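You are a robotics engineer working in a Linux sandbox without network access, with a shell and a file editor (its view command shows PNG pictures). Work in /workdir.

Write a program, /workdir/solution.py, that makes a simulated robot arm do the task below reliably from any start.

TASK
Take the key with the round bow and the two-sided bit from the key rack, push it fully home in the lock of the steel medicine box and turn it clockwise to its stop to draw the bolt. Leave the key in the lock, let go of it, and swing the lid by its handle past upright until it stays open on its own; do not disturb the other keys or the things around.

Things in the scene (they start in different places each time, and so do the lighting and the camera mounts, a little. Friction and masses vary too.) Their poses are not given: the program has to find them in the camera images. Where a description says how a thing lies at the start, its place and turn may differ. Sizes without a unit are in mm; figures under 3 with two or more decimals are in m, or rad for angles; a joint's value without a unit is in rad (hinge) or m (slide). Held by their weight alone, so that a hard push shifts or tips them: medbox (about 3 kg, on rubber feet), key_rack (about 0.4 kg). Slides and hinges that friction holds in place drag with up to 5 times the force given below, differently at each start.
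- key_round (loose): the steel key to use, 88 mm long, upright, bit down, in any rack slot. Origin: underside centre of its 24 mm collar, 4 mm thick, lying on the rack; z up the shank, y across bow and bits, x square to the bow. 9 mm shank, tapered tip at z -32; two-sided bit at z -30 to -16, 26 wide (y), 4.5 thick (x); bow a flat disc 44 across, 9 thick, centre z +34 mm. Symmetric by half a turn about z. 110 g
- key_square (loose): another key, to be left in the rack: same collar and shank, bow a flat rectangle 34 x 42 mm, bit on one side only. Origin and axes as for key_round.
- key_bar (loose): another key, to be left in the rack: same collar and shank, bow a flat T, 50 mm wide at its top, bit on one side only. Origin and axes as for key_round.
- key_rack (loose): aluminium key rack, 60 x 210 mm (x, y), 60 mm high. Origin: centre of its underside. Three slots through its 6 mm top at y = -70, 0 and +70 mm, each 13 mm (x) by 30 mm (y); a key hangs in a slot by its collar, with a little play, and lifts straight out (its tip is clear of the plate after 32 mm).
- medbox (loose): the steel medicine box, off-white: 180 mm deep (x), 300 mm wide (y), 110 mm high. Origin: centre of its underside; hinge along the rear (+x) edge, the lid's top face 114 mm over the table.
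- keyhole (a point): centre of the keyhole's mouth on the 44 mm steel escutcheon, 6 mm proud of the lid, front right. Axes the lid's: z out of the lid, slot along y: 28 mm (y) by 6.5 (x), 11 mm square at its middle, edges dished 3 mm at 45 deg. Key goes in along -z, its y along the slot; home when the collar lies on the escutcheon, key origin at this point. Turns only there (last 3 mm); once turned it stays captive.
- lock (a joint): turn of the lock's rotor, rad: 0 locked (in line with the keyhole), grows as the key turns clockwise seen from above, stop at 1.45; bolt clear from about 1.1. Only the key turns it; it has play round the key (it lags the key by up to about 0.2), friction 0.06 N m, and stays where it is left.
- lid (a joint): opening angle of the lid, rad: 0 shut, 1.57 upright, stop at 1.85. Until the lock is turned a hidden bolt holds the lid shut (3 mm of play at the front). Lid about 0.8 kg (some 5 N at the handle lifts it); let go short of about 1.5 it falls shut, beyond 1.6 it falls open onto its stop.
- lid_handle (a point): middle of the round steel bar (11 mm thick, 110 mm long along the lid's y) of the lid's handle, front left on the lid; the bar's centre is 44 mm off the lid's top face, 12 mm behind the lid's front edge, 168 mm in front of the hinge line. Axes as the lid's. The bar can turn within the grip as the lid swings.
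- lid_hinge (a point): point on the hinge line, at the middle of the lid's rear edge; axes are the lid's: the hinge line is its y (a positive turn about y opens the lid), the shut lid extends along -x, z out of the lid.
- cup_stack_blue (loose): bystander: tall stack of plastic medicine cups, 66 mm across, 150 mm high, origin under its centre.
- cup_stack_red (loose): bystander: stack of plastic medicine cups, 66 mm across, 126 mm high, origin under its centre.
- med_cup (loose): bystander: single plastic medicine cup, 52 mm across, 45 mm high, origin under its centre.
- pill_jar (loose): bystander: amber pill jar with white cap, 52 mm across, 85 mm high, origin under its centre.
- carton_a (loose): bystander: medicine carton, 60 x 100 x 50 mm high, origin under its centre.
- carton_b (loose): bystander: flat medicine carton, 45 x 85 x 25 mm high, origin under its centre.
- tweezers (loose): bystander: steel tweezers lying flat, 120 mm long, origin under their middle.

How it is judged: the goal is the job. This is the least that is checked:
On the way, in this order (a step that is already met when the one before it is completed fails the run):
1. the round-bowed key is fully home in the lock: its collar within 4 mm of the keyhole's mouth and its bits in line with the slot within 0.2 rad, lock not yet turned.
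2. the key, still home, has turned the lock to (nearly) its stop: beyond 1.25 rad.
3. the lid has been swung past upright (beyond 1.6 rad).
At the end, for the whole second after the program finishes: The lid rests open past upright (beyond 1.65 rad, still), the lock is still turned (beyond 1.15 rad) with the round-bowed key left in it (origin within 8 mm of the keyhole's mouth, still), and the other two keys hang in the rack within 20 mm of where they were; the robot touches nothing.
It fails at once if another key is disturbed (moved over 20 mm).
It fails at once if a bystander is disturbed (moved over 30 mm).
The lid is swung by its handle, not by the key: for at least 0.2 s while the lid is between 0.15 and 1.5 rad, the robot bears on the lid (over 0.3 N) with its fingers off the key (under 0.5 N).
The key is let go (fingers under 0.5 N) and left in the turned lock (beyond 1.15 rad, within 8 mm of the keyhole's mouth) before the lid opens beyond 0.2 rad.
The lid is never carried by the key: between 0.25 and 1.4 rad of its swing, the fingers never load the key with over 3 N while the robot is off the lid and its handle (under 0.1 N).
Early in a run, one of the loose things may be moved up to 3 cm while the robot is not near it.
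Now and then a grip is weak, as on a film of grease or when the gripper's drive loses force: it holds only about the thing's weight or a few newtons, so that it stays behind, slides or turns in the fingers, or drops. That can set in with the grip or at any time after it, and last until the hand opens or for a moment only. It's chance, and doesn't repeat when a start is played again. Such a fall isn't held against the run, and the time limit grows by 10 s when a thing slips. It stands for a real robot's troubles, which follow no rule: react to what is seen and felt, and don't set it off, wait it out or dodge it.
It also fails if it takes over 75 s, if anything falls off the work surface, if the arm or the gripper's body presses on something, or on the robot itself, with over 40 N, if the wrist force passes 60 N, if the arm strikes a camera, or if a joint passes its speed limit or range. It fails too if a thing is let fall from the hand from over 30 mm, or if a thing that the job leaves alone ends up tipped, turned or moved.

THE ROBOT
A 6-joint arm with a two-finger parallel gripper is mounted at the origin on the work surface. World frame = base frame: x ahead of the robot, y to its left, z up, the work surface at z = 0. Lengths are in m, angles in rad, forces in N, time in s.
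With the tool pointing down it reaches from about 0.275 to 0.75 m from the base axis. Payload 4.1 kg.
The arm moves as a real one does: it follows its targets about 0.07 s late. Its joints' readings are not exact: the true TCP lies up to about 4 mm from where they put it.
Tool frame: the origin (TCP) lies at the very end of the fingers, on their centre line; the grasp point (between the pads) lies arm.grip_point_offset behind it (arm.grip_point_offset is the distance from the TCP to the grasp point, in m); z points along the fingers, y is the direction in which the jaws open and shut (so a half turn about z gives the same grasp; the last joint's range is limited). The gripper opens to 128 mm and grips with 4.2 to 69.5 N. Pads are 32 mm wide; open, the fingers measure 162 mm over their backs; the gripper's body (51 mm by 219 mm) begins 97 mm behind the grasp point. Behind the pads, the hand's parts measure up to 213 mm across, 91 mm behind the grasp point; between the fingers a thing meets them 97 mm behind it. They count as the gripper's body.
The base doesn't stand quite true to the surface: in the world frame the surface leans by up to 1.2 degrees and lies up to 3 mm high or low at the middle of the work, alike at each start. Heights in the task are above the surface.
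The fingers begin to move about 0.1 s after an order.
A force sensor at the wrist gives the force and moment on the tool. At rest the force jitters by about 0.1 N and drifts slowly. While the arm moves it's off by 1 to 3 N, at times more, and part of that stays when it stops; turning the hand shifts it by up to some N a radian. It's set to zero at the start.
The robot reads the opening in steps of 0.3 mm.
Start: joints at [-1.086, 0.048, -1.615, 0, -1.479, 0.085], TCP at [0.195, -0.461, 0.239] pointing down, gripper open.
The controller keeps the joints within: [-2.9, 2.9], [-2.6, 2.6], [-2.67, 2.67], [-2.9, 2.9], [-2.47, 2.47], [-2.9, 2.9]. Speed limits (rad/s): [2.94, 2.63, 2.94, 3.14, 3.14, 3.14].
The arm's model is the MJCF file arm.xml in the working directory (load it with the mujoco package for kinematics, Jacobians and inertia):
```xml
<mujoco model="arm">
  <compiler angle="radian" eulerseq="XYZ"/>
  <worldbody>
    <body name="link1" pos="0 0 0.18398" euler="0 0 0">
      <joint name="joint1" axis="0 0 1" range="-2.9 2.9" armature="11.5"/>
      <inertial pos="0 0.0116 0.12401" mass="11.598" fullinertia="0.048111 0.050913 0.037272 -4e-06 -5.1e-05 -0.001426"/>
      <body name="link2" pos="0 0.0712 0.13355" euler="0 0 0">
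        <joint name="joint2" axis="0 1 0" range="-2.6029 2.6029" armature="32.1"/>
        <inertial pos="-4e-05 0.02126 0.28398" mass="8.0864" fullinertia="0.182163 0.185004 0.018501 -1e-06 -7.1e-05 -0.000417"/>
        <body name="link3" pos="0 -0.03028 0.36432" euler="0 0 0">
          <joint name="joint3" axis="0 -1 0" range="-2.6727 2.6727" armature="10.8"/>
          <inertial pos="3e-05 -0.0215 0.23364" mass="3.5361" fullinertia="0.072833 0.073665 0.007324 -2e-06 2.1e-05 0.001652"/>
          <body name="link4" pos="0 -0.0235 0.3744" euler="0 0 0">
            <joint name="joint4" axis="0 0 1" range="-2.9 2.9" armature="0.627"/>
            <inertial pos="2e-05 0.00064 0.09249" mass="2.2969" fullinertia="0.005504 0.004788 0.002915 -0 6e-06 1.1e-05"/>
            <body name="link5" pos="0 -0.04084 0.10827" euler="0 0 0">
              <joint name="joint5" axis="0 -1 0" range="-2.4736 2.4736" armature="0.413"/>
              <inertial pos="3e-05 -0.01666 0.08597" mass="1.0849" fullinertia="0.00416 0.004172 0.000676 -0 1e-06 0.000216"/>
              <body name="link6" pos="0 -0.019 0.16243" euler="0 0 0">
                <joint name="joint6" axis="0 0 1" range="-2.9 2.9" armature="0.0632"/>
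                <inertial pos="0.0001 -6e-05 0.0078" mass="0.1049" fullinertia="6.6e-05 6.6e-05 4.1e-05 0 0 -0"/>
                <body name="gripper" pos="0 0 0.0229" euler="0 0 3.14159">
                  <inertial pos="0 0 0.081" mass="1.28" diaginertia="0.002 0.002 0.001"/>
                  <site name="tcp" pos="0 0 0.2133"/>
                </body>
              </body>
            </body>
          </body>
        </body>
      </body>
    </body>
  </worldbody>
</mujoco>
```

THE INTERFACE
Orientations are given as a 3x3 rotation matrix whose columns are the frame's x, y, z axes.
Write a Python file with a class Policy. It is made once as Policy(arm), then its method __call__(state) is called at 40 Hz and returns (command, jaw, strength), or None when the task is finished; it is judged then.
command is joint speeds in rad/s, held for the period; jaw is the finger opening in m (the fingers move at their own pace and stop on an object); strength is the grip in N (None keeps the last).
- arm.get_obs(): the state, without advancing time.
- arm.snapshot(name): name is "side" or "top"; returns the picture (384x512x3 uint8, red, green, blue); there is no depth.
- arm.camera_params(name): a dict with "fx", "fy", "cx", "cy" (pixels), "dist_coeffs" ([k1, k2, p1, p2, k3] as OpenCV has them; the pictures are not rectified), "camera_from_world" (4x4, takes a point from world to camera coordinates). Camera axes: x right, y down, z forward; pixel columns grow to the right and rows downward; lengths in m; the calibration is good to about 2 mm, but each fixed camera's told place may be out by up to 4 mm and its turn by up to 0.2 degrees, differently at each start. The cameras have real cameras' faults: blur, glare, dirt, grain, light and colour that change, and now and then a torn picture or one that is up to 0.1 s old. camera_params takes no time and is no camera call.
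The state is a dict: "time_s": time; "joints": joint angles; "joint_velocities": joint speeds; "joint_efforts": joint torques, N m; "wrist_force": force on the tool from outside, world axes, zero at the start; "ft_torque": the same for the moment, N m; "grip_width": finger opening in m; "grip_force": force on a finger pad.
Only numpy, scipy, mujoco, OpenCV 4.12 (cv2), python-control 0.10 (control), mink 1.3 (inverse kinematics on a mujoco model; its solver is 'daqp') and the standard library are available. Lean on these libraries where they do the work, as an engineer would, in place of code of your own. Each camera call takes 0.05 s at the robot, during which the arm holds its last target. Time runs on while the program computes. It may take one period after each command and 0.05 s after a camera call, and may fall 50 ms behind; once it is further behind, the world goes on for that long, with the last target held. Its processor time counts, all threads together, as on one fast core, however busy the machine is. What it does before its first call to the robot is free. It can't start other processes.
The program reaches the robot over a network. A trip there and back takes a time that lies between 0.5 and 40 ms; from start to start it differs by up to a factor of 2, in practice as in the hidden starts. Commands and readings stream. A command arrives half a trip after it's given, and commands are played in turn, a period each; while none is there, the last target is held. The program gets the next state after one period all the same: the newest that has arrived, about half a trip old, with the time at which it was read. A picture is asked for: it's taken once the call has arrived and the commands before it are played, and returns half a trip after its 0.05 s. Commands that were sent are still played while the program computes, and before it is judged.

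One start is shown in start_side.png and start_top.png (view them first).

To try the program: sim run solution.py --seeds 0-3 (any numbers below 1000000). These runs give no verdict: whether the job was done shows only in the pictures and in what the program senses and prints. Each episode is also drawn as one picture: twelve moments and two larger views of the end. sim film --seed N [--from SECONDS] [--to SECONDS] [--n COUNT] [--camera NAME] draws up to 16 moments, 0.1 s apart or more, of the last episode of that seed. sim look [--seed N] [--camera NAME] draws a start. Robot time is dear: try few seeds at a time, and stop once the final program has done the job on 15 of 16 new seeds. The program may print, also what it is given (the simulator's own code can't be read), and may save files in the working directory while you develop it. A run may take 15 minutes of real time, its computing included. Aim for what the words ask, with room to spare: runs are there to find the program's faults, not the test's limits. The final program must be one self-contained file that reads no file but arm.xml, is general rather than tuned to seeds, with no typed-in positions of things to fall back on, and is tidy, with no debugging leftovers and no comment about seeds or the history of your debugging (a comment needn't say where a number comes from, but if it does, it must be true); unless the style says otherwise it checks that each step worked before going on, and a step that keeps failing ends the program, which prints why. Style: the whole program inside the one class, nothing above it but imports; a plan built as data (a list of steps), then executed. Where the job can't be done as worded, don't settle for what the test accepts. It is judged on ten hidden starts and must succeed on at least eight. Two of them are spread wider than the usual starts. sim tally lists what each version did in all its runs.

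```bash
cd /workdir; ls -la; sim --help; cat arm.xml | head -5; nproc; python -V
```

View /workdir/start_side.png

View /workdir/start_top.png

```text
total 484
drwxr-xr-x  3 agent agent   4096 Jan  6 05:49 .
drwxr-xr-x 23 root  root    4096 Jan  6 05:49 ..
-rw-r--r--  1 agent agent   2093 Jan  1  1970 arm.xml
drwxr-xr-x  2 agent agent   4096 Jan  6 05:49 pics
-rw-r--r--  1 agent agent 279962 Jan  1  1970 start_side.png
-rw-r--r--  1 agent agent 195166 Jan  1  1970 start_top.png
usage: sim [-h] {run,look,film,tally} ...

positional arguments:
  {run,look,film,tally}

options:
  -h, --help            show this help message and exit
<mujoco model="arm">
  <compiler angle="radian" eulerseq="XYZ"/>
  <worldbody>
    <body name="link1" pos="0 0 0.18398" euler="0 0 0">
      <joint name="joint1" axis="0 0 1" range="-2.9 2.9" armature="11.5"/>
4
Python 3.13.15
```

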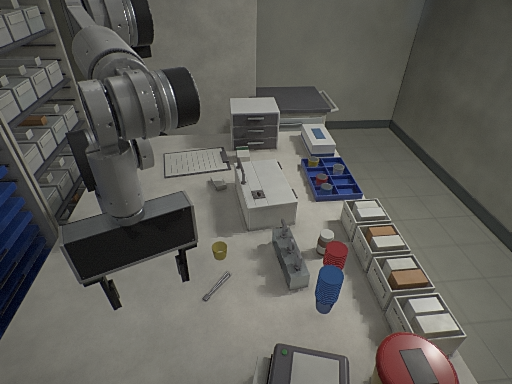

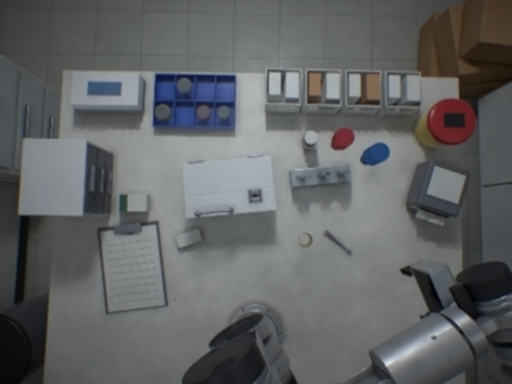

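```bash
cd /workdir; for c in run look film tally; do sim $c --help; done; ls pics; which sim; python -c "
import cv2
for n in ['side','top']:
    im=cv2.imread(f'start_{n}.png'); print(im.shape)
a=cv2.imread('start_side.png')[130:330,190:390];b=cv2.imread('start_top.png')[90:290,170:370]
import numpy as np
cv2.imwrite('z.png',cv2.resize(np.hstack([a,b]),None,fx=4,fy=4,interpolation=cv2.INTER_CUBIC))
"
```

View /workdir/z.png

```text
usage: sim run [-h] [--seeds SEEDS] [--film] program

positional arguments:
  program

options:
  -h, --help     show this help message and exit
  --seeds SEEDS
  --film
usage: sim look [-h] [--seed SEED] [--camera CAMERA]

options:
  -h, --help       show this help message and exit
  --seed SEED
  --camera CAMERA
usage: sim film [-h] [--seed SEED] [--from START] [--to STOP] [--n N]
                [--camera CAMERA]

options:
  -h, --help       show this help message and exit
  --seed SEED
  --from START
  --to STOP
  --n N
  --camera CAMERA
usage: sim tally [-h] [program]

positional arguments:
  program

options:
  -h, --help  show this help message and exit
/bin/sim
(384, 512, 3)
(384, 512, 3)
```

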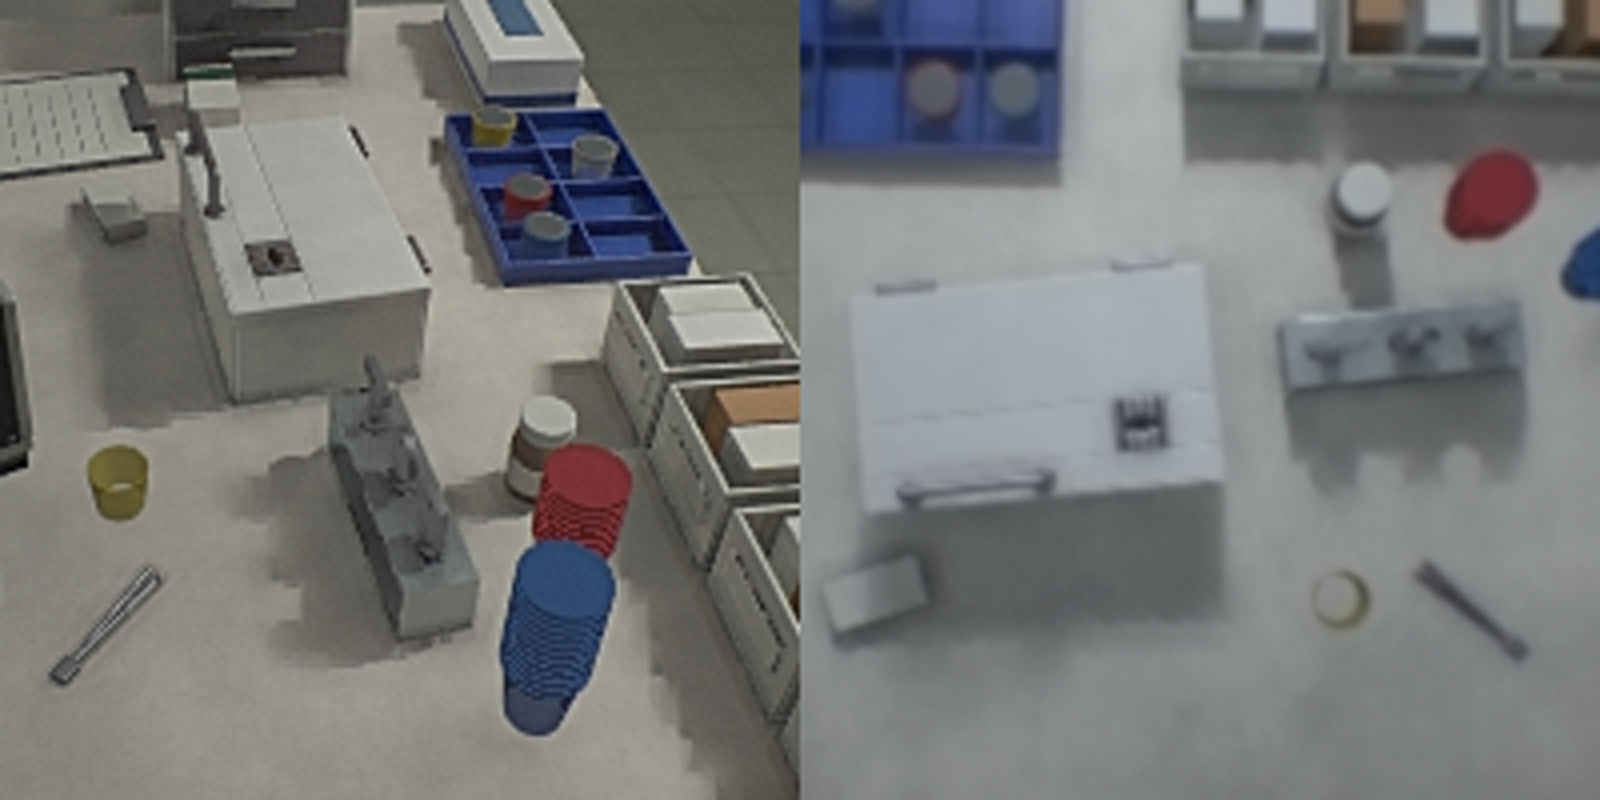

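```bash
cd /workdir; mkdir -p data; time sim look --seed 1; sim look --seed 1 --camera top; ls pics; cat > grab.py <<'E'
import numpy as np, pickle, time, os
class Policy:
    def __init__(s, arm):
        s.arm=arm
    def __call__(s, st):
        a=s.arm
        d={'cam':{n:a.camera_params(n) for n in ('side','top')},'im':{'side':[],'top':[]},'t':[]}
        for i in range(8):
            for n in ('side','top'):
                d['im'][n].append(a.snapshot(n)); d['t'].append(a.get_obs()['time_s'])
        k=len(os.listdir('data'))
        print(k,st,a.grip_point_offset,d['cam'],d['t'],[x for x in dir(a) if x[0]!='_'])
        pickle.dump(d,open(f'data/g{time.time():.3f}.pkl','wb'))
        return None
E
time sim run grab.py --seeds 0-1; ls data pics
```

```text
picture: /workdir/pics/look_1.png
picture: /workdir/pics/look_2.png
look_1.png
look_2.png
seed 0: ran (2.13 s)
  peaks (forces smoothed over 0.04 s; joint_speed as a share of its limit): {'wrist_N': 0.04, 'joint_speed': 0.0}
  printed:
    1 {'time_s': 0.0, 'joints': array([-1.08610457e+00,  4.81818685e-02, -1.61559143e+00,  8.86955621e-05,
           -1.47894788e+00,  8.48748281e-02]), 'joint_velocities': array([ 1.30252097e-03, -9.25455971e-04, -2.94304177e-03, -1.04778123e-03,
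           -2.50754137e-03, -2.88469238e-05]), 'joint_efforts': array([-2.91772756e-01, -3.67519144e+01,  3.03292790e+01, -1.43158079e+00,
            7.17399560e-02,  1.72100753e-03]), 'wrist_force': array([0., 0., 0.]), 'ft_torque': array([-3.75765233e-05, -5.28713688e-04,  3.19824408e-04]), 'grip_force': 0.0, 'grip_width': 0.128366} 0.0115 {'side': {'fx': 313.92800000000005, 'fy': 313.528, 'cx': 257.972, 'cy': 191.51600000000002, 'dist_coeffs': array([-5.412e-02,  6.110e-02, -9.800e-04, -9.000e-05, -2.060e-02]), 'camera_from_world': array([[ 0.98964571, -0.14310809,  0.01101975, -0.4991235 ],
           [-0.07771992, -0.5988404 , -0.79708832,  0.11915045],
           [ 0.12066886,  0.78797859, -0.60376218,  1.1624628 ],
           [ 0.        ,  0.        ,  0.        ,  1.        ]])}, 'top': {'fx': 351.616, 'fy': 351.616, 'cx': 255.5, 'cy': 191.5, 'dist_coeffs': array([-0.05,  0.06,  0.  ,  0.  ,  0.  ]), 'camera_from_world': array([[-0.00591776, -0.99996181, -0.00643057, -0.01651197],
           [-0.99546934,  0.0065012 , -0.09486056,  0.50586038],
           [ 0.09489875,  0.00584008, -0.9954698 ,  1.2074029 ],
           [ 0.        ,  0.        ,  0.        ,  1.        ]])}} [0.05, 0.1083, 0.1583, 0.2083, 0.2583, 0.3167, 0.3667, 0.4167, 0.4667, 0.525, 0.575, 0.625, 0.675, 0.7333, 0.7833, 0.8333] ['IKError', 'camera_params', 'get_obs', 'grip_point_offset', 'snapshot']
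seed 1: ran (2.13 s)
  peaks (forces smoothed over 0.04 s; joint_speed as a share of its limit): {'wrist_N': 0.04, 'joint_speed': 0.0}
  printed:
    0 {'time_s': 0.0, 'joints': array([-1.08609287e+00,  4.81925955e-02, -1.61560775e+00,  7.70445328e-05,
           -1.47894458e+00,  8.49057884e-02]), 'joint_velocities': array([-4.94040214e-04,  3.40994369e-04, -2.55986624e-03, -7.46525734e-05,
            2.49172762e-03,  2.23800072e-03]), 'joint_efforts': array([-2.90840402e-01, -3.67575524e+01,  3.03314070e+01, -1.43094229e+00,
            7.64910218e-02,  4.00501856e-03]), 'wrist_force': array([0., 0., 0.]), 'ft_torque': array([0.00612809, 0.00408516, 0.00230913]), 'grip_force': 0.0, 'grip_width': 0.128366} 0.0115 {'side': {'fx': 313.92800000000005, 'fy': 313.528, 'cx': 257.972, 'cy': 191.51600000000002, 'dist_coeffs': array([-5.412e-02,  6.110e-02, -9.800e-04, -9.000e-05, -2.060e-02]), 'camera_from_world': array([[ 0.98636994, -0.16344128, -0.01900747, -0.48930492],
           [-0.11507944, -0.60267346, -0.78964639,  0.14314446],
           [ 0.11760552,  0.78107083, -0.61326772,  1.16244889],
           [ 0.        ,  0.        ,  0.        ,  1.        ]])}, 'top': {'fx': 351.616, 'fy': 351.616, 'cx': 255.5, 'cy': 191.5, 'dist_coeffs': array([-0.05,  0.06,  0.  ,  0.  ,  0.  ]), 'camera_from_world': array([[-0.02015008, -0.99974555, -0.0101395 ,  0.0032092 ],
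           [-0.99434163,  0.02109709, -0.1041136 ,  0.50450077],
           [ 0.10430102,  0.00798423, -0.99451372,  1.22665748],
           [ 0.        ,  0.        ,  0.        ,  1.        ]])}} [0.05, 0.1, 0.1583, 0.2083, 0.2583, 0.3083, 0.3583, 0.4167, 0.4667, 0.5167, 0.5667, 0.6167, 0.675, 0.725, 0.775, 0.825] ['IKError', 'camera_params', 'get_obs', 'grip_point_offset', 'snapshot']
2 run
data:
g1799214590.868.pkl
g1799214592.962.pkl

pics:
look_1.png
look_2.png

real	0m3.705s
user	0m0.024s
sys	0m0.017s

real	0m9.885s
user	0m0.040s
sys	0m0.004s
```

```bash
cd /workdir; rm data/*; sed -i '/print(k/d' grab.py; sed -i "s/range(8)/range(6)/" grab.py; cat > grab.py <<'E'
import numpy as np, pickle, time, os
class Policy:
    def __init__(s, arm):
        s.arm=arm
    def __call__(s, st):
        a=s.arm
        d={'cam':{n:a.camera_params(n) for n in ('side','top')},'im':{'side':[],'top':[]},'t':[]}
        for i in range(6):
            for n in ('side','top'):
                d['im'][n].append(a.snapshot(n)); d['t'].append(a.get_obs()['time_s'])
        f=f'data/g{time.time():.3f}.pkl'
        print(f)
        pickle.dump(d,open(f,'wb'))
        return None
E
sim run grab.py --seeds 0-23 > grab.log; python - <<'E'
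import re,os
t=open('grab.log').read()
for s,f in re.findall(r'seed (\d+):.*?(data/g[\d.]+pkl)',t,re.S): os.rename(f,f'data/s{int(s):03d}.pkl')
E
ls data; cat > mont.py <<'E'
import pickle,glob,cv2,numpy as np
D=[pickle.load(open(f,'rb')) for f in sorted(glob.glob('data/s*.pkl'))]
for n,(r0,r1,c0,c1) in dict(top=(60,320,110,430),side=(100,360,130,450)).items():
    ims=[d['im'][n][0][r0:r1,c0:c1,::-1] for d in D]
    cv2.imwrite(f'm_{n}.png',np.vstack([np.hstack(ims[i*6:i*6+6]) for i in range(4)]))
E
python mont.py
```

View /workdir/m_top.png

View /workdir/m_side.png

View /workdir/pics/look_1.png

```text
s000.pkl
s001.pkl
s002.pkl
s003.pkl
s004.pkl
s005.pkl
s006.pkl
s007.pkl
s008.pkl
s009.pkl
s010.pkl
s011.pkl
s012.pkl
s013.pkl
s014.pkl
s015.pkl
s016.pkl
s017.pkl
s018.pkl
s019.pkl
s020.pkl
s021.pkl
s022.pkl
s023.pkl
```

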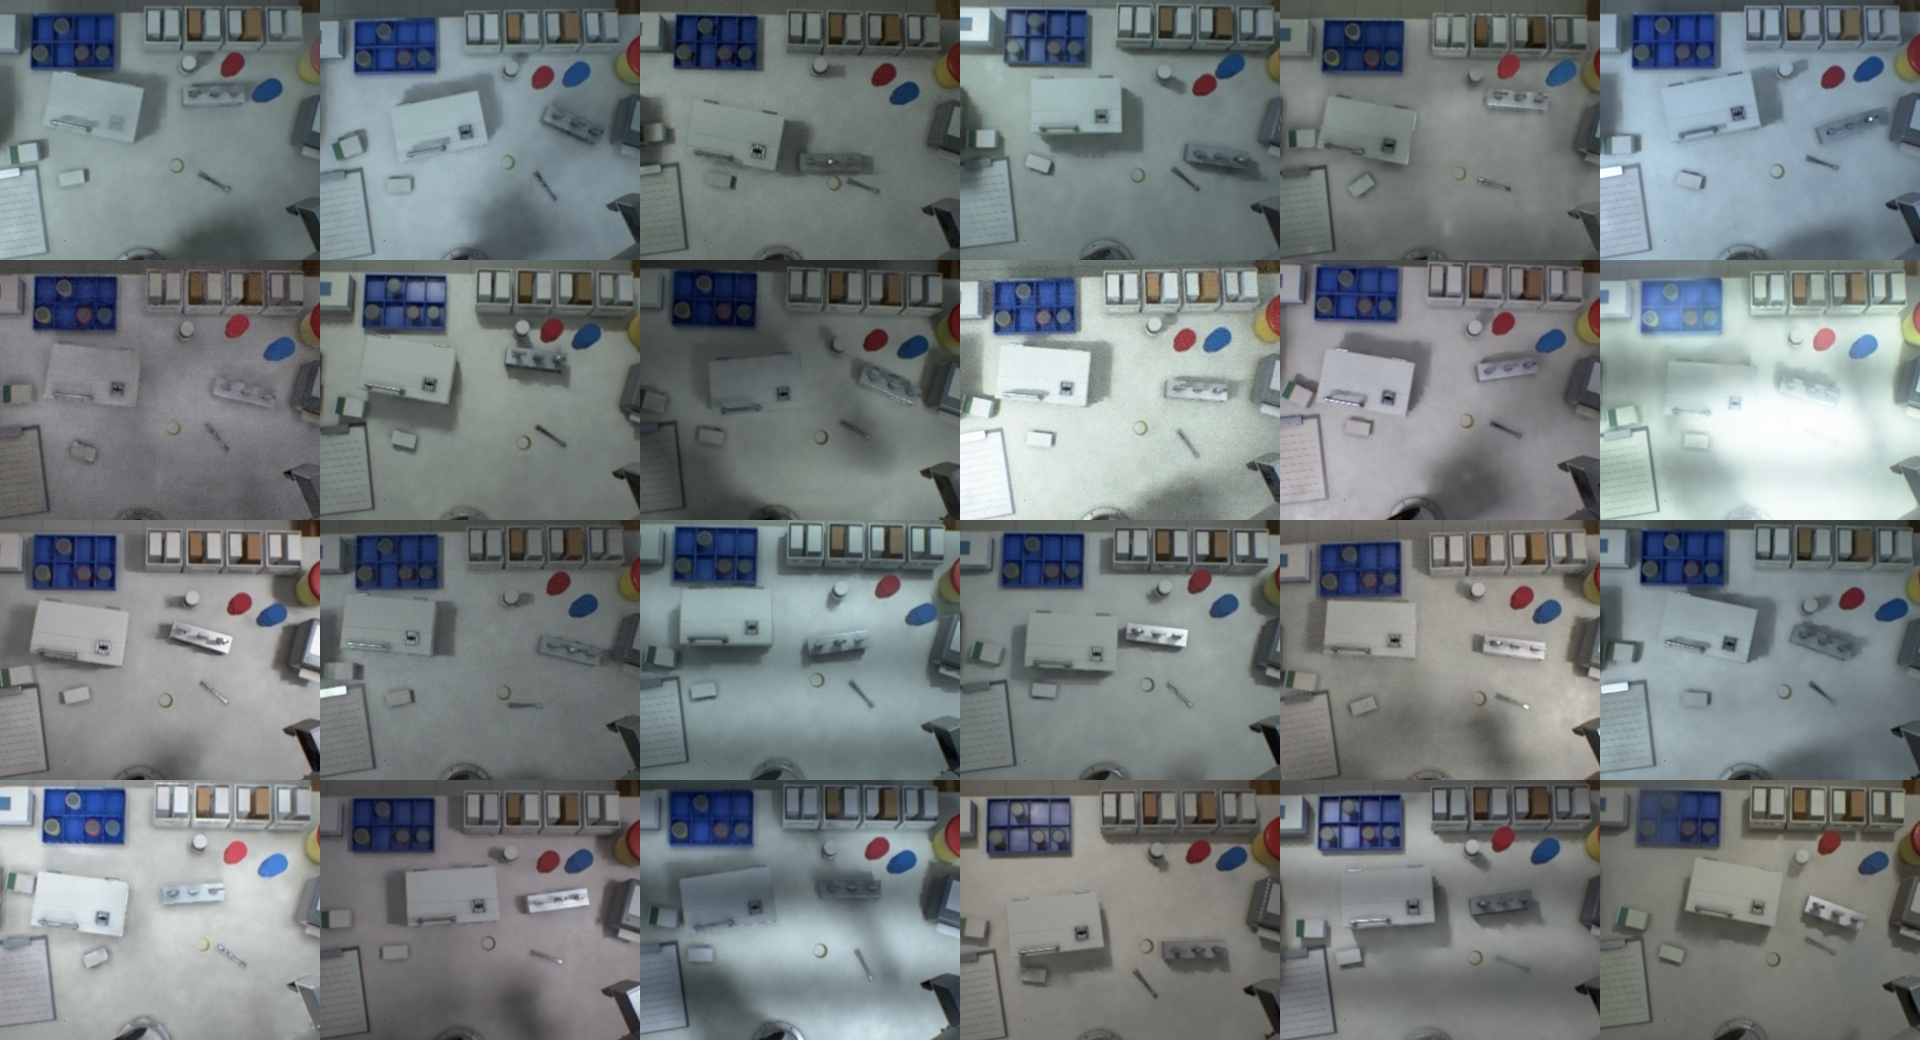

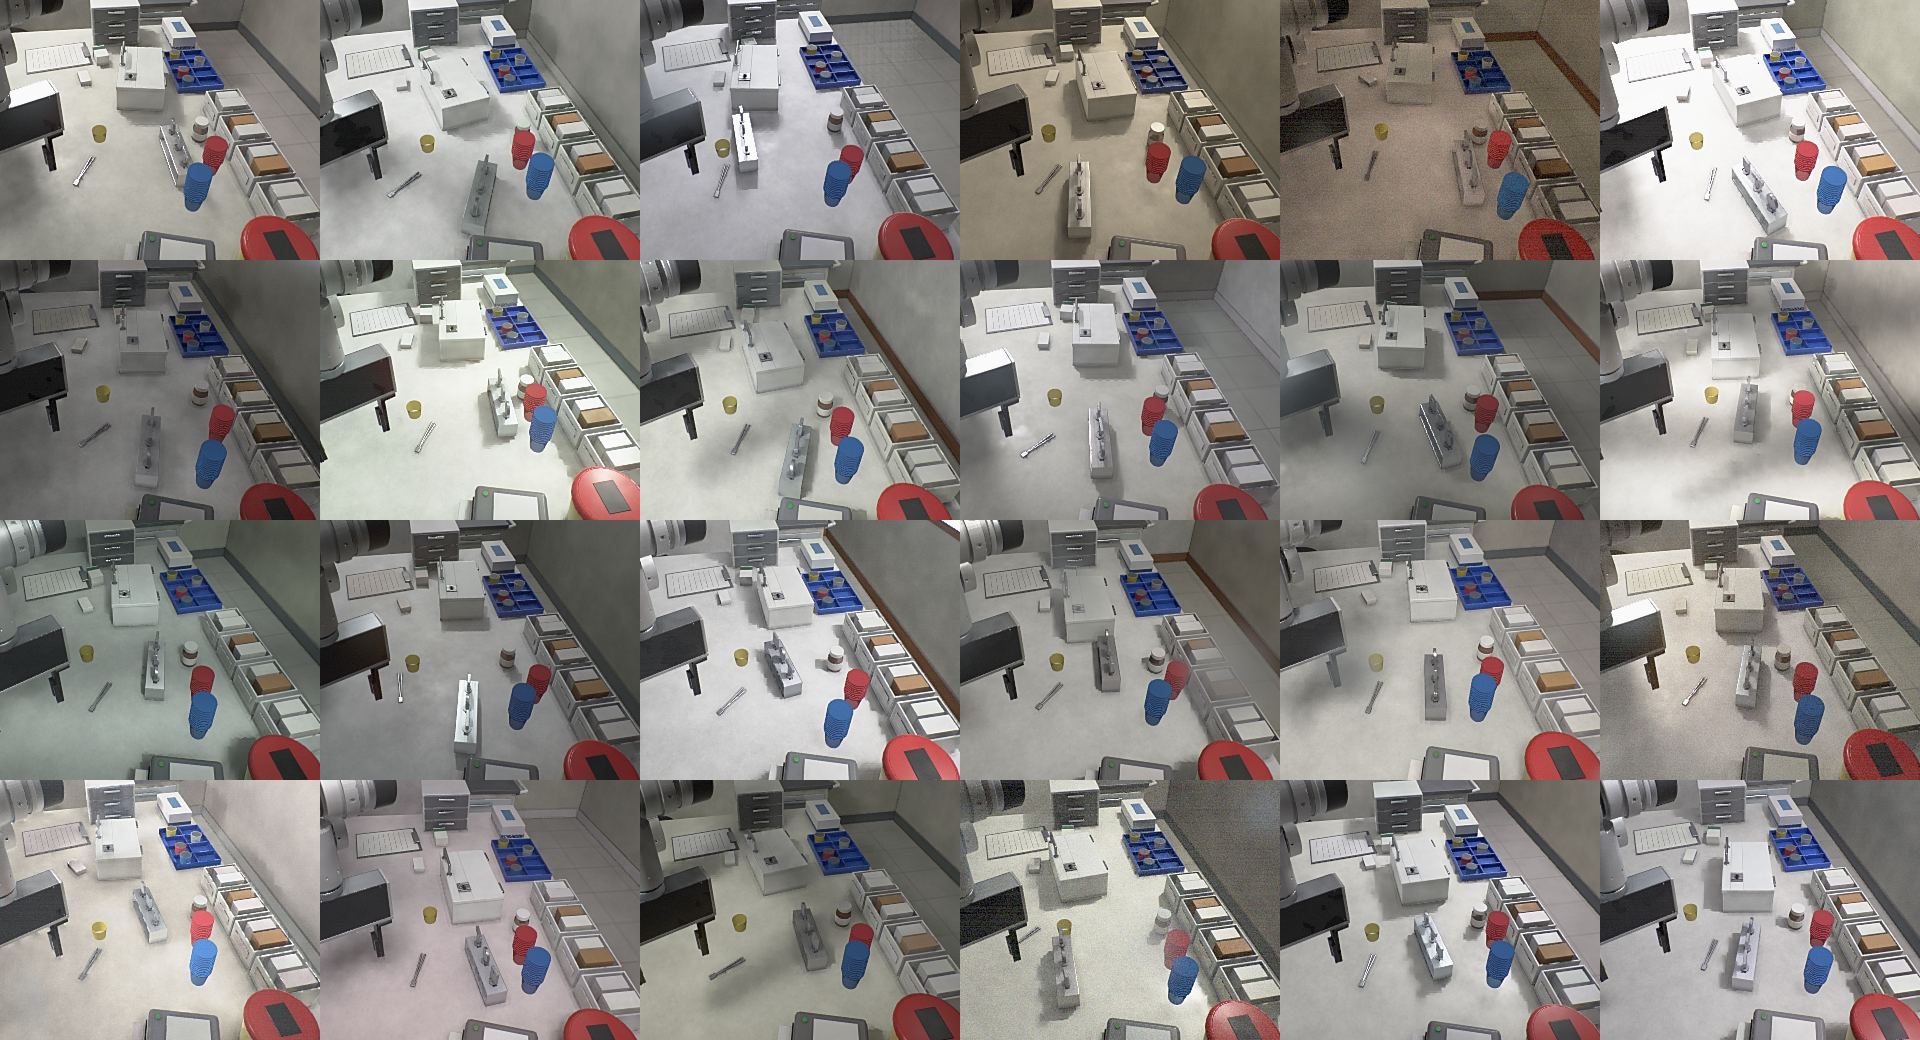

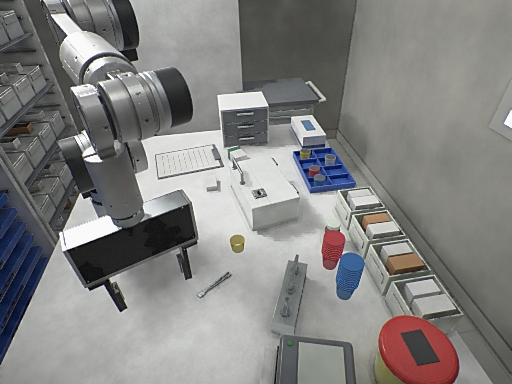

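```bash
cd /workdir; cat > v0.py <<'E'
import pickle,glob,cv2,numpy as np,time
def load():
    return [pickle.load(open(f,'rb')) for f in sorted(glob.glob('data/s*.pkl'))]
def proj(c,P):
    T=c['camera_from_world']; p=P@T[:3,:3].T+T[:3,3]
    x=p[...,0]/p[...,2]; y=p[...,1]/p[...,2]; r=x*x+y*y
    k1,k2,p1,p2,k3=c['dist_coeffs']; f=1+r*(k1+r*(k2+r*k3))
    return np.stack([c['fx']*(x*f+2*p1*x*y+p2*(r+2*x*x))+c['cx'],c['fy']*(y*f+p1*(r+2*y*y)+2*p2*x*y)+c['cy']],-1)
def Rz(a): c,s=np.cos(a),np.sin(a); return np.array([[c,-s,0],[s,c,0],[0,0,1]])
def mean(d,n): return np.mean(d['im'][n],0).astype(np.float32)
def ortho(im,c,pose,z,xs,ys,interp=cv2.INTER_CUBIC):
    X,Y=np.meshgrid(xs,ys,indexing='ij'); P=np.stack([X,Y,0*X+z],-1)@Rz(pose[2]).T+[pose[0],pose[1],0]
    uv=proj(c,P).astype(np.float32); return cv2.remap(im,uv[...,0],uv[...,1],interp)
def coarse(d,size,z):
    res=.004; g=np.arange(-140,141)*res; C=(.52,-.08)
    O=[np.log(ortho(mean(d,n).mean(2),d['cam'][n],(*C,0),z,g,g).clip(0)+10) for n in('top','side')]
    a,b=[int(round(s/2/res)) for s in size]; best=(-1,)
    for yaw in np.arange(-.8,.81,.04):
        M=cv2.getRotationMatrix2D((140,140),-np.degrees(yaw),1); S=0
        for o in O:
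            r=cv2.warpAffine(o,M,o.shape)
            gx=np.abs(cv2.blur(cv2.Sobel(r,-1,0,1)/8,(7,1))); gy=np.abs(cv2.blur(cv2.Sobel(r,-1,1,0)/8,(1,7)))
            ex=gx/(gx+gy+.015); ey=gy/(gx+gy+.015)
            ex=cv2.blur(ex,(2*b-3,1)); ey=cv2.blur(ey,(1,2*a-3))
            S=S+np.sqrt(np.roll(ex,a,0)*np.roll(ex,-a,0))+np.sqrt(np.roll(ey,b,1)*np.roll(ey,-b,1))
        i,j=np.unravel_index(S.argmax(),S.shape); p=Rz(yaw)@[g[i],g[j],0]
        if S[i,j]>best[0]: best=(S[i,j],p[0]+C[0],p[1]+C[1],yaw)
    return best
if __name__=='__main__':
    D=load(); out=[]
    for k,d in enumerate(D):
        t=time.time();b=coarse(d,(.18,.3),.114); r=coarse(d,(.06,.21),.06); print(k,np.round(b,3),np.round(r,3),time.time()-t); out.append((b[1:],r[1:]))
    pickle.dump(out,open('coarse.pkl','wb'))
    for n in('top','side'):
        ims=[]
        for d,(b,r) in zip(D,out):
            o=ortho(mean(d,n),d['cam'][n],b,.114,-np.arange(-110,110)*.001,-np.arange(-170,170)*.001); ims.append(np.clip((o-o.mean())/o.std()*45+140,0,255)[...,::-1])
        cv2.imwrite(f'm_{n}.png',np.vstack([np.hstack(ims[i*6:i*6+6]) for i in range(4)]))
E
python v0.py
```

View /workdir/m_top.png

```text
0 [ 2.965  0.579  0.153 -0.2  ] [ 2.62   0.624 -0.256  0.   ] 0.4159371852874756
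1 [ 2.61   0.824 -0.488 -0.04 ] [2.663 0.756 0.196 0.   ] 0.39778876304626465
2 [ 2.757  0.484  0.149 -0.16 ] [ 2.878  0.404 -0.176  0.   ] 0.39827990531921387
3 [2.893 0.564 0.11  0.04 ] [2.549 0.443 0.476 0.08 ] 0.3951103687286377
4 [ 2.668  0.504  0.198 -0.16 ] [ 2.53  -0.01   0.067  0.04 ] 0.39407968521118164
5 [2.562 0.78  0.212 0.   ] [2.469 0.746 0.382 0.12 ] 0.394822359085083
6 [ 2.495  0.784  0.21  -0.04 ] [ 2.562  0.871  0.193 -0.08 ] 0.38953685760498047
7 [2.56  0.776 0.214 0.04 ] [2.666 0.848 0.2   0.   ] 0.39391660690307617
8 [ 2.484  0.82  -0.488 -0.04 ] [2.62  0.341 0.381 0.04 ] 0.3935842514038086
9 [ 2.758  0.565  0.197 -0.12 ] [2.536 0.762 0.382 0.04 ] 0.40267300605773926
10 [ 2.739  0.502  0.182 -0.16 ] [2.514 0.764 0.172 0.   ] 0.4041318893432617
11 [ 2.651  0.828 -0.292  0.   ] [2.566 0.113 0.356 0.2  ] 0.39798688888549805
12 [ 2.794  0.557  0.202 -0.16 ] [ 3.017  0.553 -0.21  -0.28 ] 0.4022793769836426
13 [ 2.736  0.585  0.255 -0.12 ] [ 2.914  0.493 -0.374 -0.24 ] 0.4026682376861572
14 [2.722 0.592 0.176 0.   ] [ 2.538  0.883 -0.538  0.04 ] 0.39432835578918457
15 [ 2.545  0.516  0.116 -0.04 ] [ 2.9    0.553 -0.173 -0.12 ] 0.39514994621276855
16 [ 2.899  0.593  0.183 -0.08 ] [ 2.934  0.52  -0.307 -0.16 ] 0.40094685554504395
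17 [ 2.856  0.568  0.135 -0.2  ] [2.449 0.851 0.257 0.04 ] 0.3972020149230957
18 [ 2.57   0.496  0.225 -0.12 ] [2.463 0.78  0.172 0.   ] 0.4031343460083008
19 [2.83  0.556 0.023 0.08 ] [ 2.853  0.551 -0.346  0.16 ] 0.40396833419799805
20 [2.715 0.527 0.163 0.12 ] [ 2.658  0.868 -0.636  0.   ] 0.41259241104125977
21 [ 2.781  0.82  -0.488 -0.04 ] [2.675 0.314 0.365 0.16 ] 0.40789365768432617
22 [2.745 0.784 0.22  0.   ] [2.608 0.762 0.382 0.04 ] 0.40830349922180176
23 [ 3.11   0.545  0.025 -0.16 ] [ 2.628  0.484 -0.329 -0.32 ] 0.40070295333862305
[ WARN:0@10.142] global loadsave.cpp:1063 imwrite_ Unsupported depth image for selected encoder is fallbacked to CV_8U.
```

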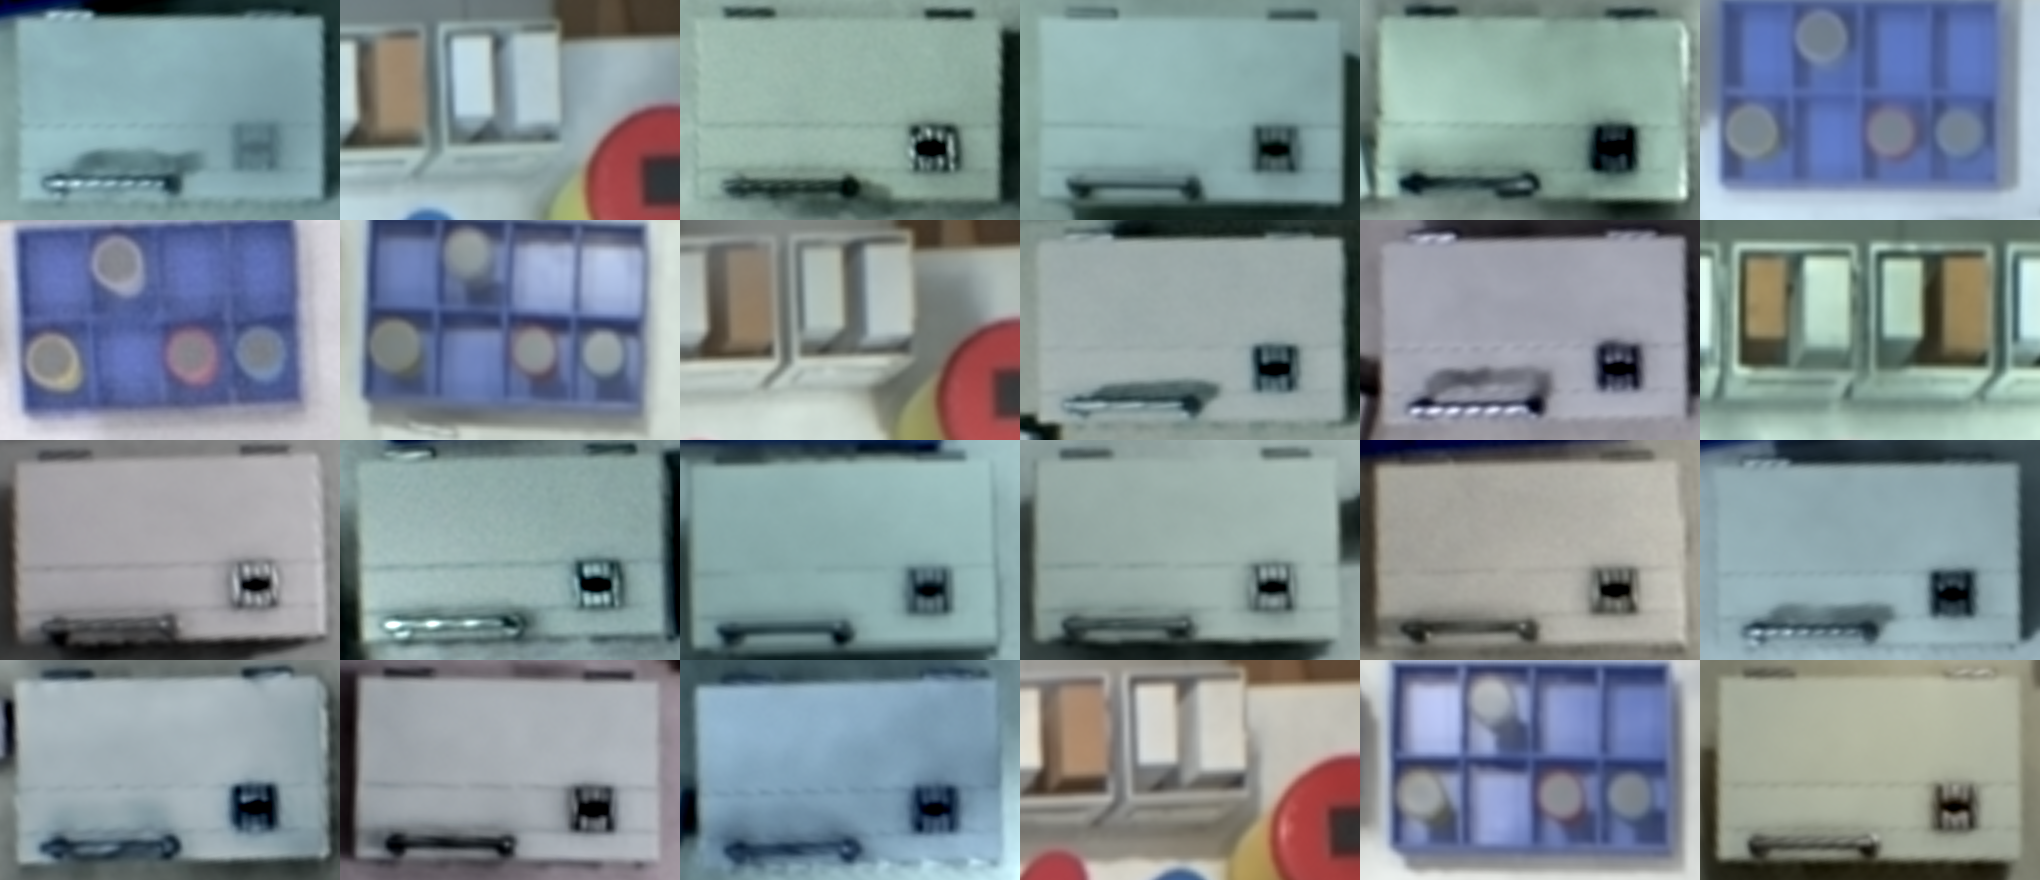

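```bash
cd /workdir; cat > v1.py <<'E'
from v0 import *
def coarse(d,kind):
    size,z={'box':((.18,.3),.114),'rack':((.06,.21),.06)}[kind]
    res=.004; N=150; g=np.arange(-N,N+1)*res; C=(.5,0)
    O=[np.log(ortho(mean(d,n).mean(2),d['cam'][n],(*C,0),z,g,g).clip(0)+10) for n in('top','side')]
    a,b=[int(round(s/2/res)) for s in size]; cands=[]
    def at(m,x,y,sx,sy):
        m=cv2.blur(m,(max(1,round(sy/res))|1,max(1,round(sx/res))|1)); return np.roll(m,(-round(x/res),-round(y/res)),(0,1))
    for yaw in np.arange(-.8,.81,.05):
        M=cv2.getRotationMatrix2D((N,N),np.degrees(-yaw),1); S=0
        for w,o in zip((1,.5),O):
            r=cv2.warpAffine(o,M,o.shape)
            dx=cv2.Sobel(r,-1,0,1)/8; dy=cv2.Sobel(r,-1,1,0)/8
            gx=np.abs(cv2.blur(dx,(7,1))); gy=np.abs(cv2.blur(dy,(1,7)))
            m=cv2.magnitude(dx,dy); busy=m/(m+.03)
            ex=gx/(gx+gy+.015); ey=gy/(gx+gy+.015)
            sx,sy=size
            s=np.sqrt(at(ex,sx/2,0,0,sy-.01).clip(0)*at(ex,-sx/2,0,0,sy-.01).clip(0))+np.sqrt(at(ey,0,sy/2,sx-.01,0).clip(0)*at(ey,0,-sy/2,sx-.01,0).clip(0))
            if kind=='box':
                s+=at(busy,-.042,-.085,.044,.044)-2*at(busy,.03,0,.09,.27)
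                if w==1: s+=at(busy,-.075,.065,.02,.11)
            else:
                s+=sum(at(busy,0,y,.024,.03) for y in(-.07,0,.07))/3
                s-=(at(busy,.055,0,.025,.21)+at(busy,-.055,0,.025,.21))*.7
                if w==1: s-=(at(busy,0,.13,.06,.025)+at(busy,0,-.13,.06,.025))*.3
            S=S+w*s
        X,Y=np.meshgrid(g,g,indexing='ij'); c,s_=np.cos(yaw),np.sin(yaw); WX=C[0]+c*X-s_*Y; WY=C[1]+s_*X+c*Y
        R=np.hypot(WX,WY); S[(R<.28)|(R>.8)|(WX<.2)]=0
        for _ in range(2):
            i,j=np.unravel_index(S.argmax(),S.shape); cands.append((S[i,j],WX[i,j],WY[i,j],yaw)); S[np.hypot(X-X[i,j],Y-Y[i,j])<.05]=0
    cands.sort(reverse=True); b=cands[0]
    return b,[c for c in cands if np.hypot(c[1]-b[1],c[2]-b[2])>.04][0]
if __name__=='__main__':
    D=load(); out=[]
    for k,d in enumerate(D):
        t=time.time();b,b2=coarse(d,'box'); r,r2=coarse(d,'rack'); print(k,np.round(b,3),np.round(b2,2),np.round(r,3),np.round(r2,2),round(time.time()-t,2)); out.append((b[1:],r[1:]))
    pickle.dump(out,open('coarse.pkl','wb'))
    ims=[]
    for d,(b,r) in zip(D,out):
        n='top';o=ortho(mean(d,n),d['cam'][n],r,.08,-np.arange(-70,70)*.0007,-np.arange(-200,200)*.0007); ims.append(np.clip((o-o.mean())/o.std()*45+140,0,255)[...,::-1].astype('u1'))
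    cv2.imwrite(f'm_top.png',np.vstack([np.hstack(ims[i*4:i*4+4]) for i in range(6)]))
E
python v1.py
```

View /workdir/m_top.png

```text
0 [ 3.253  0.584  0.15  -0.2  ] [ 2.04  0.32 -0.55 -0.2 ] [ 1.885  0.624 -0.256  0.   ] [ 1.34  0.54  0.25 -0.25] 0.96
1 [3.443 0.52  0.08  0.15 ] [ 2.22  0.3  -0.55 -0.25] [ 1.474  0.523 -0.384 -0.45 ] [1.36 0.34 0.45 0.15] 0.94
2 [ 3.631  0.486  0.148 -0.15 ] [ 2.12  0.32 -0.56 -0.2 ] [ 1.8    0.404 -0.176  0.   ] [ 1.52  0.37  0.5  -0.25] 0.75
3 [3.626 0.567 0.107 0.05 ] [1.98 0.57 0.06 0.  ] [ 1.726  0.406 -0.382 -0.15 ] [ 1.4   0.65 -0.25 -0.4 ] 0.7
4 [ 3.383  0.507  0.195 -0.2  ] [ 1.96  0.51  0.24 -0.15] [ 1.633  0.624 -0.322 -0.1  ] [1.34 0.34 0.44 0.15] 0.58
5 [3.44  0.574 0.096 0.15 ] [ 2.11  0.3  -0.55 -0.25] [ 1.915  0.502 -0.359  0.3  ] [ 1.61  0.53 -0.46  0.3 ] 0.59
6 [ 3.199  0.56   0.155 -0.1  ] [ 2.11  0.3  -0.56 -0.25] [ 1.809  0.508 -0.365 -0.2  ] [1.35 0.49 0.27 0.05] 0.88
7 [ 3.497  0.567  0.2   -0.15 ] [ 1.97  0.31 -0.57 -0.2 ] [ 1.877  0.621 -0.237 -0.1  ] [ 1.44  0.5   0.51 -0.45] 0.8
8 [3.146 0.517 0.07  0.1  ] [ 2.12  0.3  -0.56 -0.25] [ 1.398  0.546 -0.391 -0.3  ] [ 1.35  0.48 -0.51 -0.45] 0.61
9 [ 3.521  0.564  0.199 -0.1  ] [ 2.2   0.32 -0.56 -0.2 ] [ 1.986  0.499 -0.334 -0.1  ] [1.55 0.49 0.29 0.15] 0.63
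10 [ 3.75   0.503  0.182 -0.15 ] [ 2.17  0.5   0.13 -0.15] [ 1.7    0.566 -0.306  0.15 ] [ 1.52  0.45  0.28 -0.05] 0.6
11 [ 2.459  0.504  0.116 -0.1  ] [ 1.87  0.32 -0.55 -0.2 ] [ 1.605  0.513 -0.222 -0.25 ] [1.29 0.34 0.44 0.2 ] 0.64
12 [ 3.619  0.559  0.201 -0.15 ] [ 2.26  0.31 -0.55 -0.2 ] [ 2.367  0.553 -0.209 -0.3  ] [ 1.65  0.56 -0.16 -0.15] 0.65
13 [ 3.593  0.586  0.253 -0.1  ] [ 2.08  0.32 -0.58 -0.2 ] [ 2.351  0.499 -0.375 -0.25 ] [ 1.83  0.46 -0.58 -0.05] 0.7
14 [3.698 0.592 0.18  0.   ] [2.02 0.59 0.23 0.  ] [ 1.791  0.515 -0.204  0.15 ] [1.53 0.51 0.29 0.  ] 0.77
15 [ 3.401  0.518  0.119 -0.05 ] [ 2.03  0.59 -0.19 -0.1 ] [ 2.277  0.551 -0.174 -0.1  ] [ 1.58  0.41 -0.58 -0.1 ] 0.72
16 [ 3.696  0.595  0.183 -0.1  ] [ 2.06  0.31 -0.57 -0.2 ] [ 2.506  0.522 -0.307 -0.15 ] [ 1.78  0.53 -0.26 -0.1 ] 0.72
17 [ 3.629  0.569  0.137 -0.2  ] [ 2.12  0.56  0.09 -0.2 ] [ 1.512  0.514  0.144 -0.15 ] [ 1.48  0.67 -0.29  0.15] 0.73
18 [ 3.429  0.498  0.225 -0.1  ] [ 1.94  0.31 -0.57 -0.2 ] [ 1.767  0.548 -0.158  0.05 ] [ 1.31  0.37  0.5  -0.2 ] 0.69
19 [3.804 0.559 0.027 0.05 ] [ 2.17  0.31 -0.57 -0.2 ] [ 2.492  0.547 -0.341  0.15 ] [ 1.76  0.55 -0.29  0.1 ] 0.74
20 [3.389 0.524 0.161 0.15 ] [ 2.2   0.32 -0.54 -0.2 ] [ 1.597  0.568 -0.26   0.   ] [ 1.38  0.51  0.5  -0.35] 0.7
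21 [3.383 0.47  0.142 0.1  ] [ 1.93  0.46 -0.62 -0.65] [ 1.676  0.38  -0.34   0.   ] [ 1.54  0.73  0.2  -0.05] 0.67
22 [3.229 0.546 0.126 0.05 ] [ 1.93  0.31 -0.59 -0.05] [ 1.957  0.53  -0.258  0.1  ] [ 1.45  0.73  0.18 -0.05] 0.63
23 [ 3.936  0.544  0.026 -0.15 ] [ 2.02  0.54 -0.03 -0.15] [ 2.256  0.482 -0.329 -0.3  ] [ 1.48  0.39 -0.61 -0.45] 0.66
```

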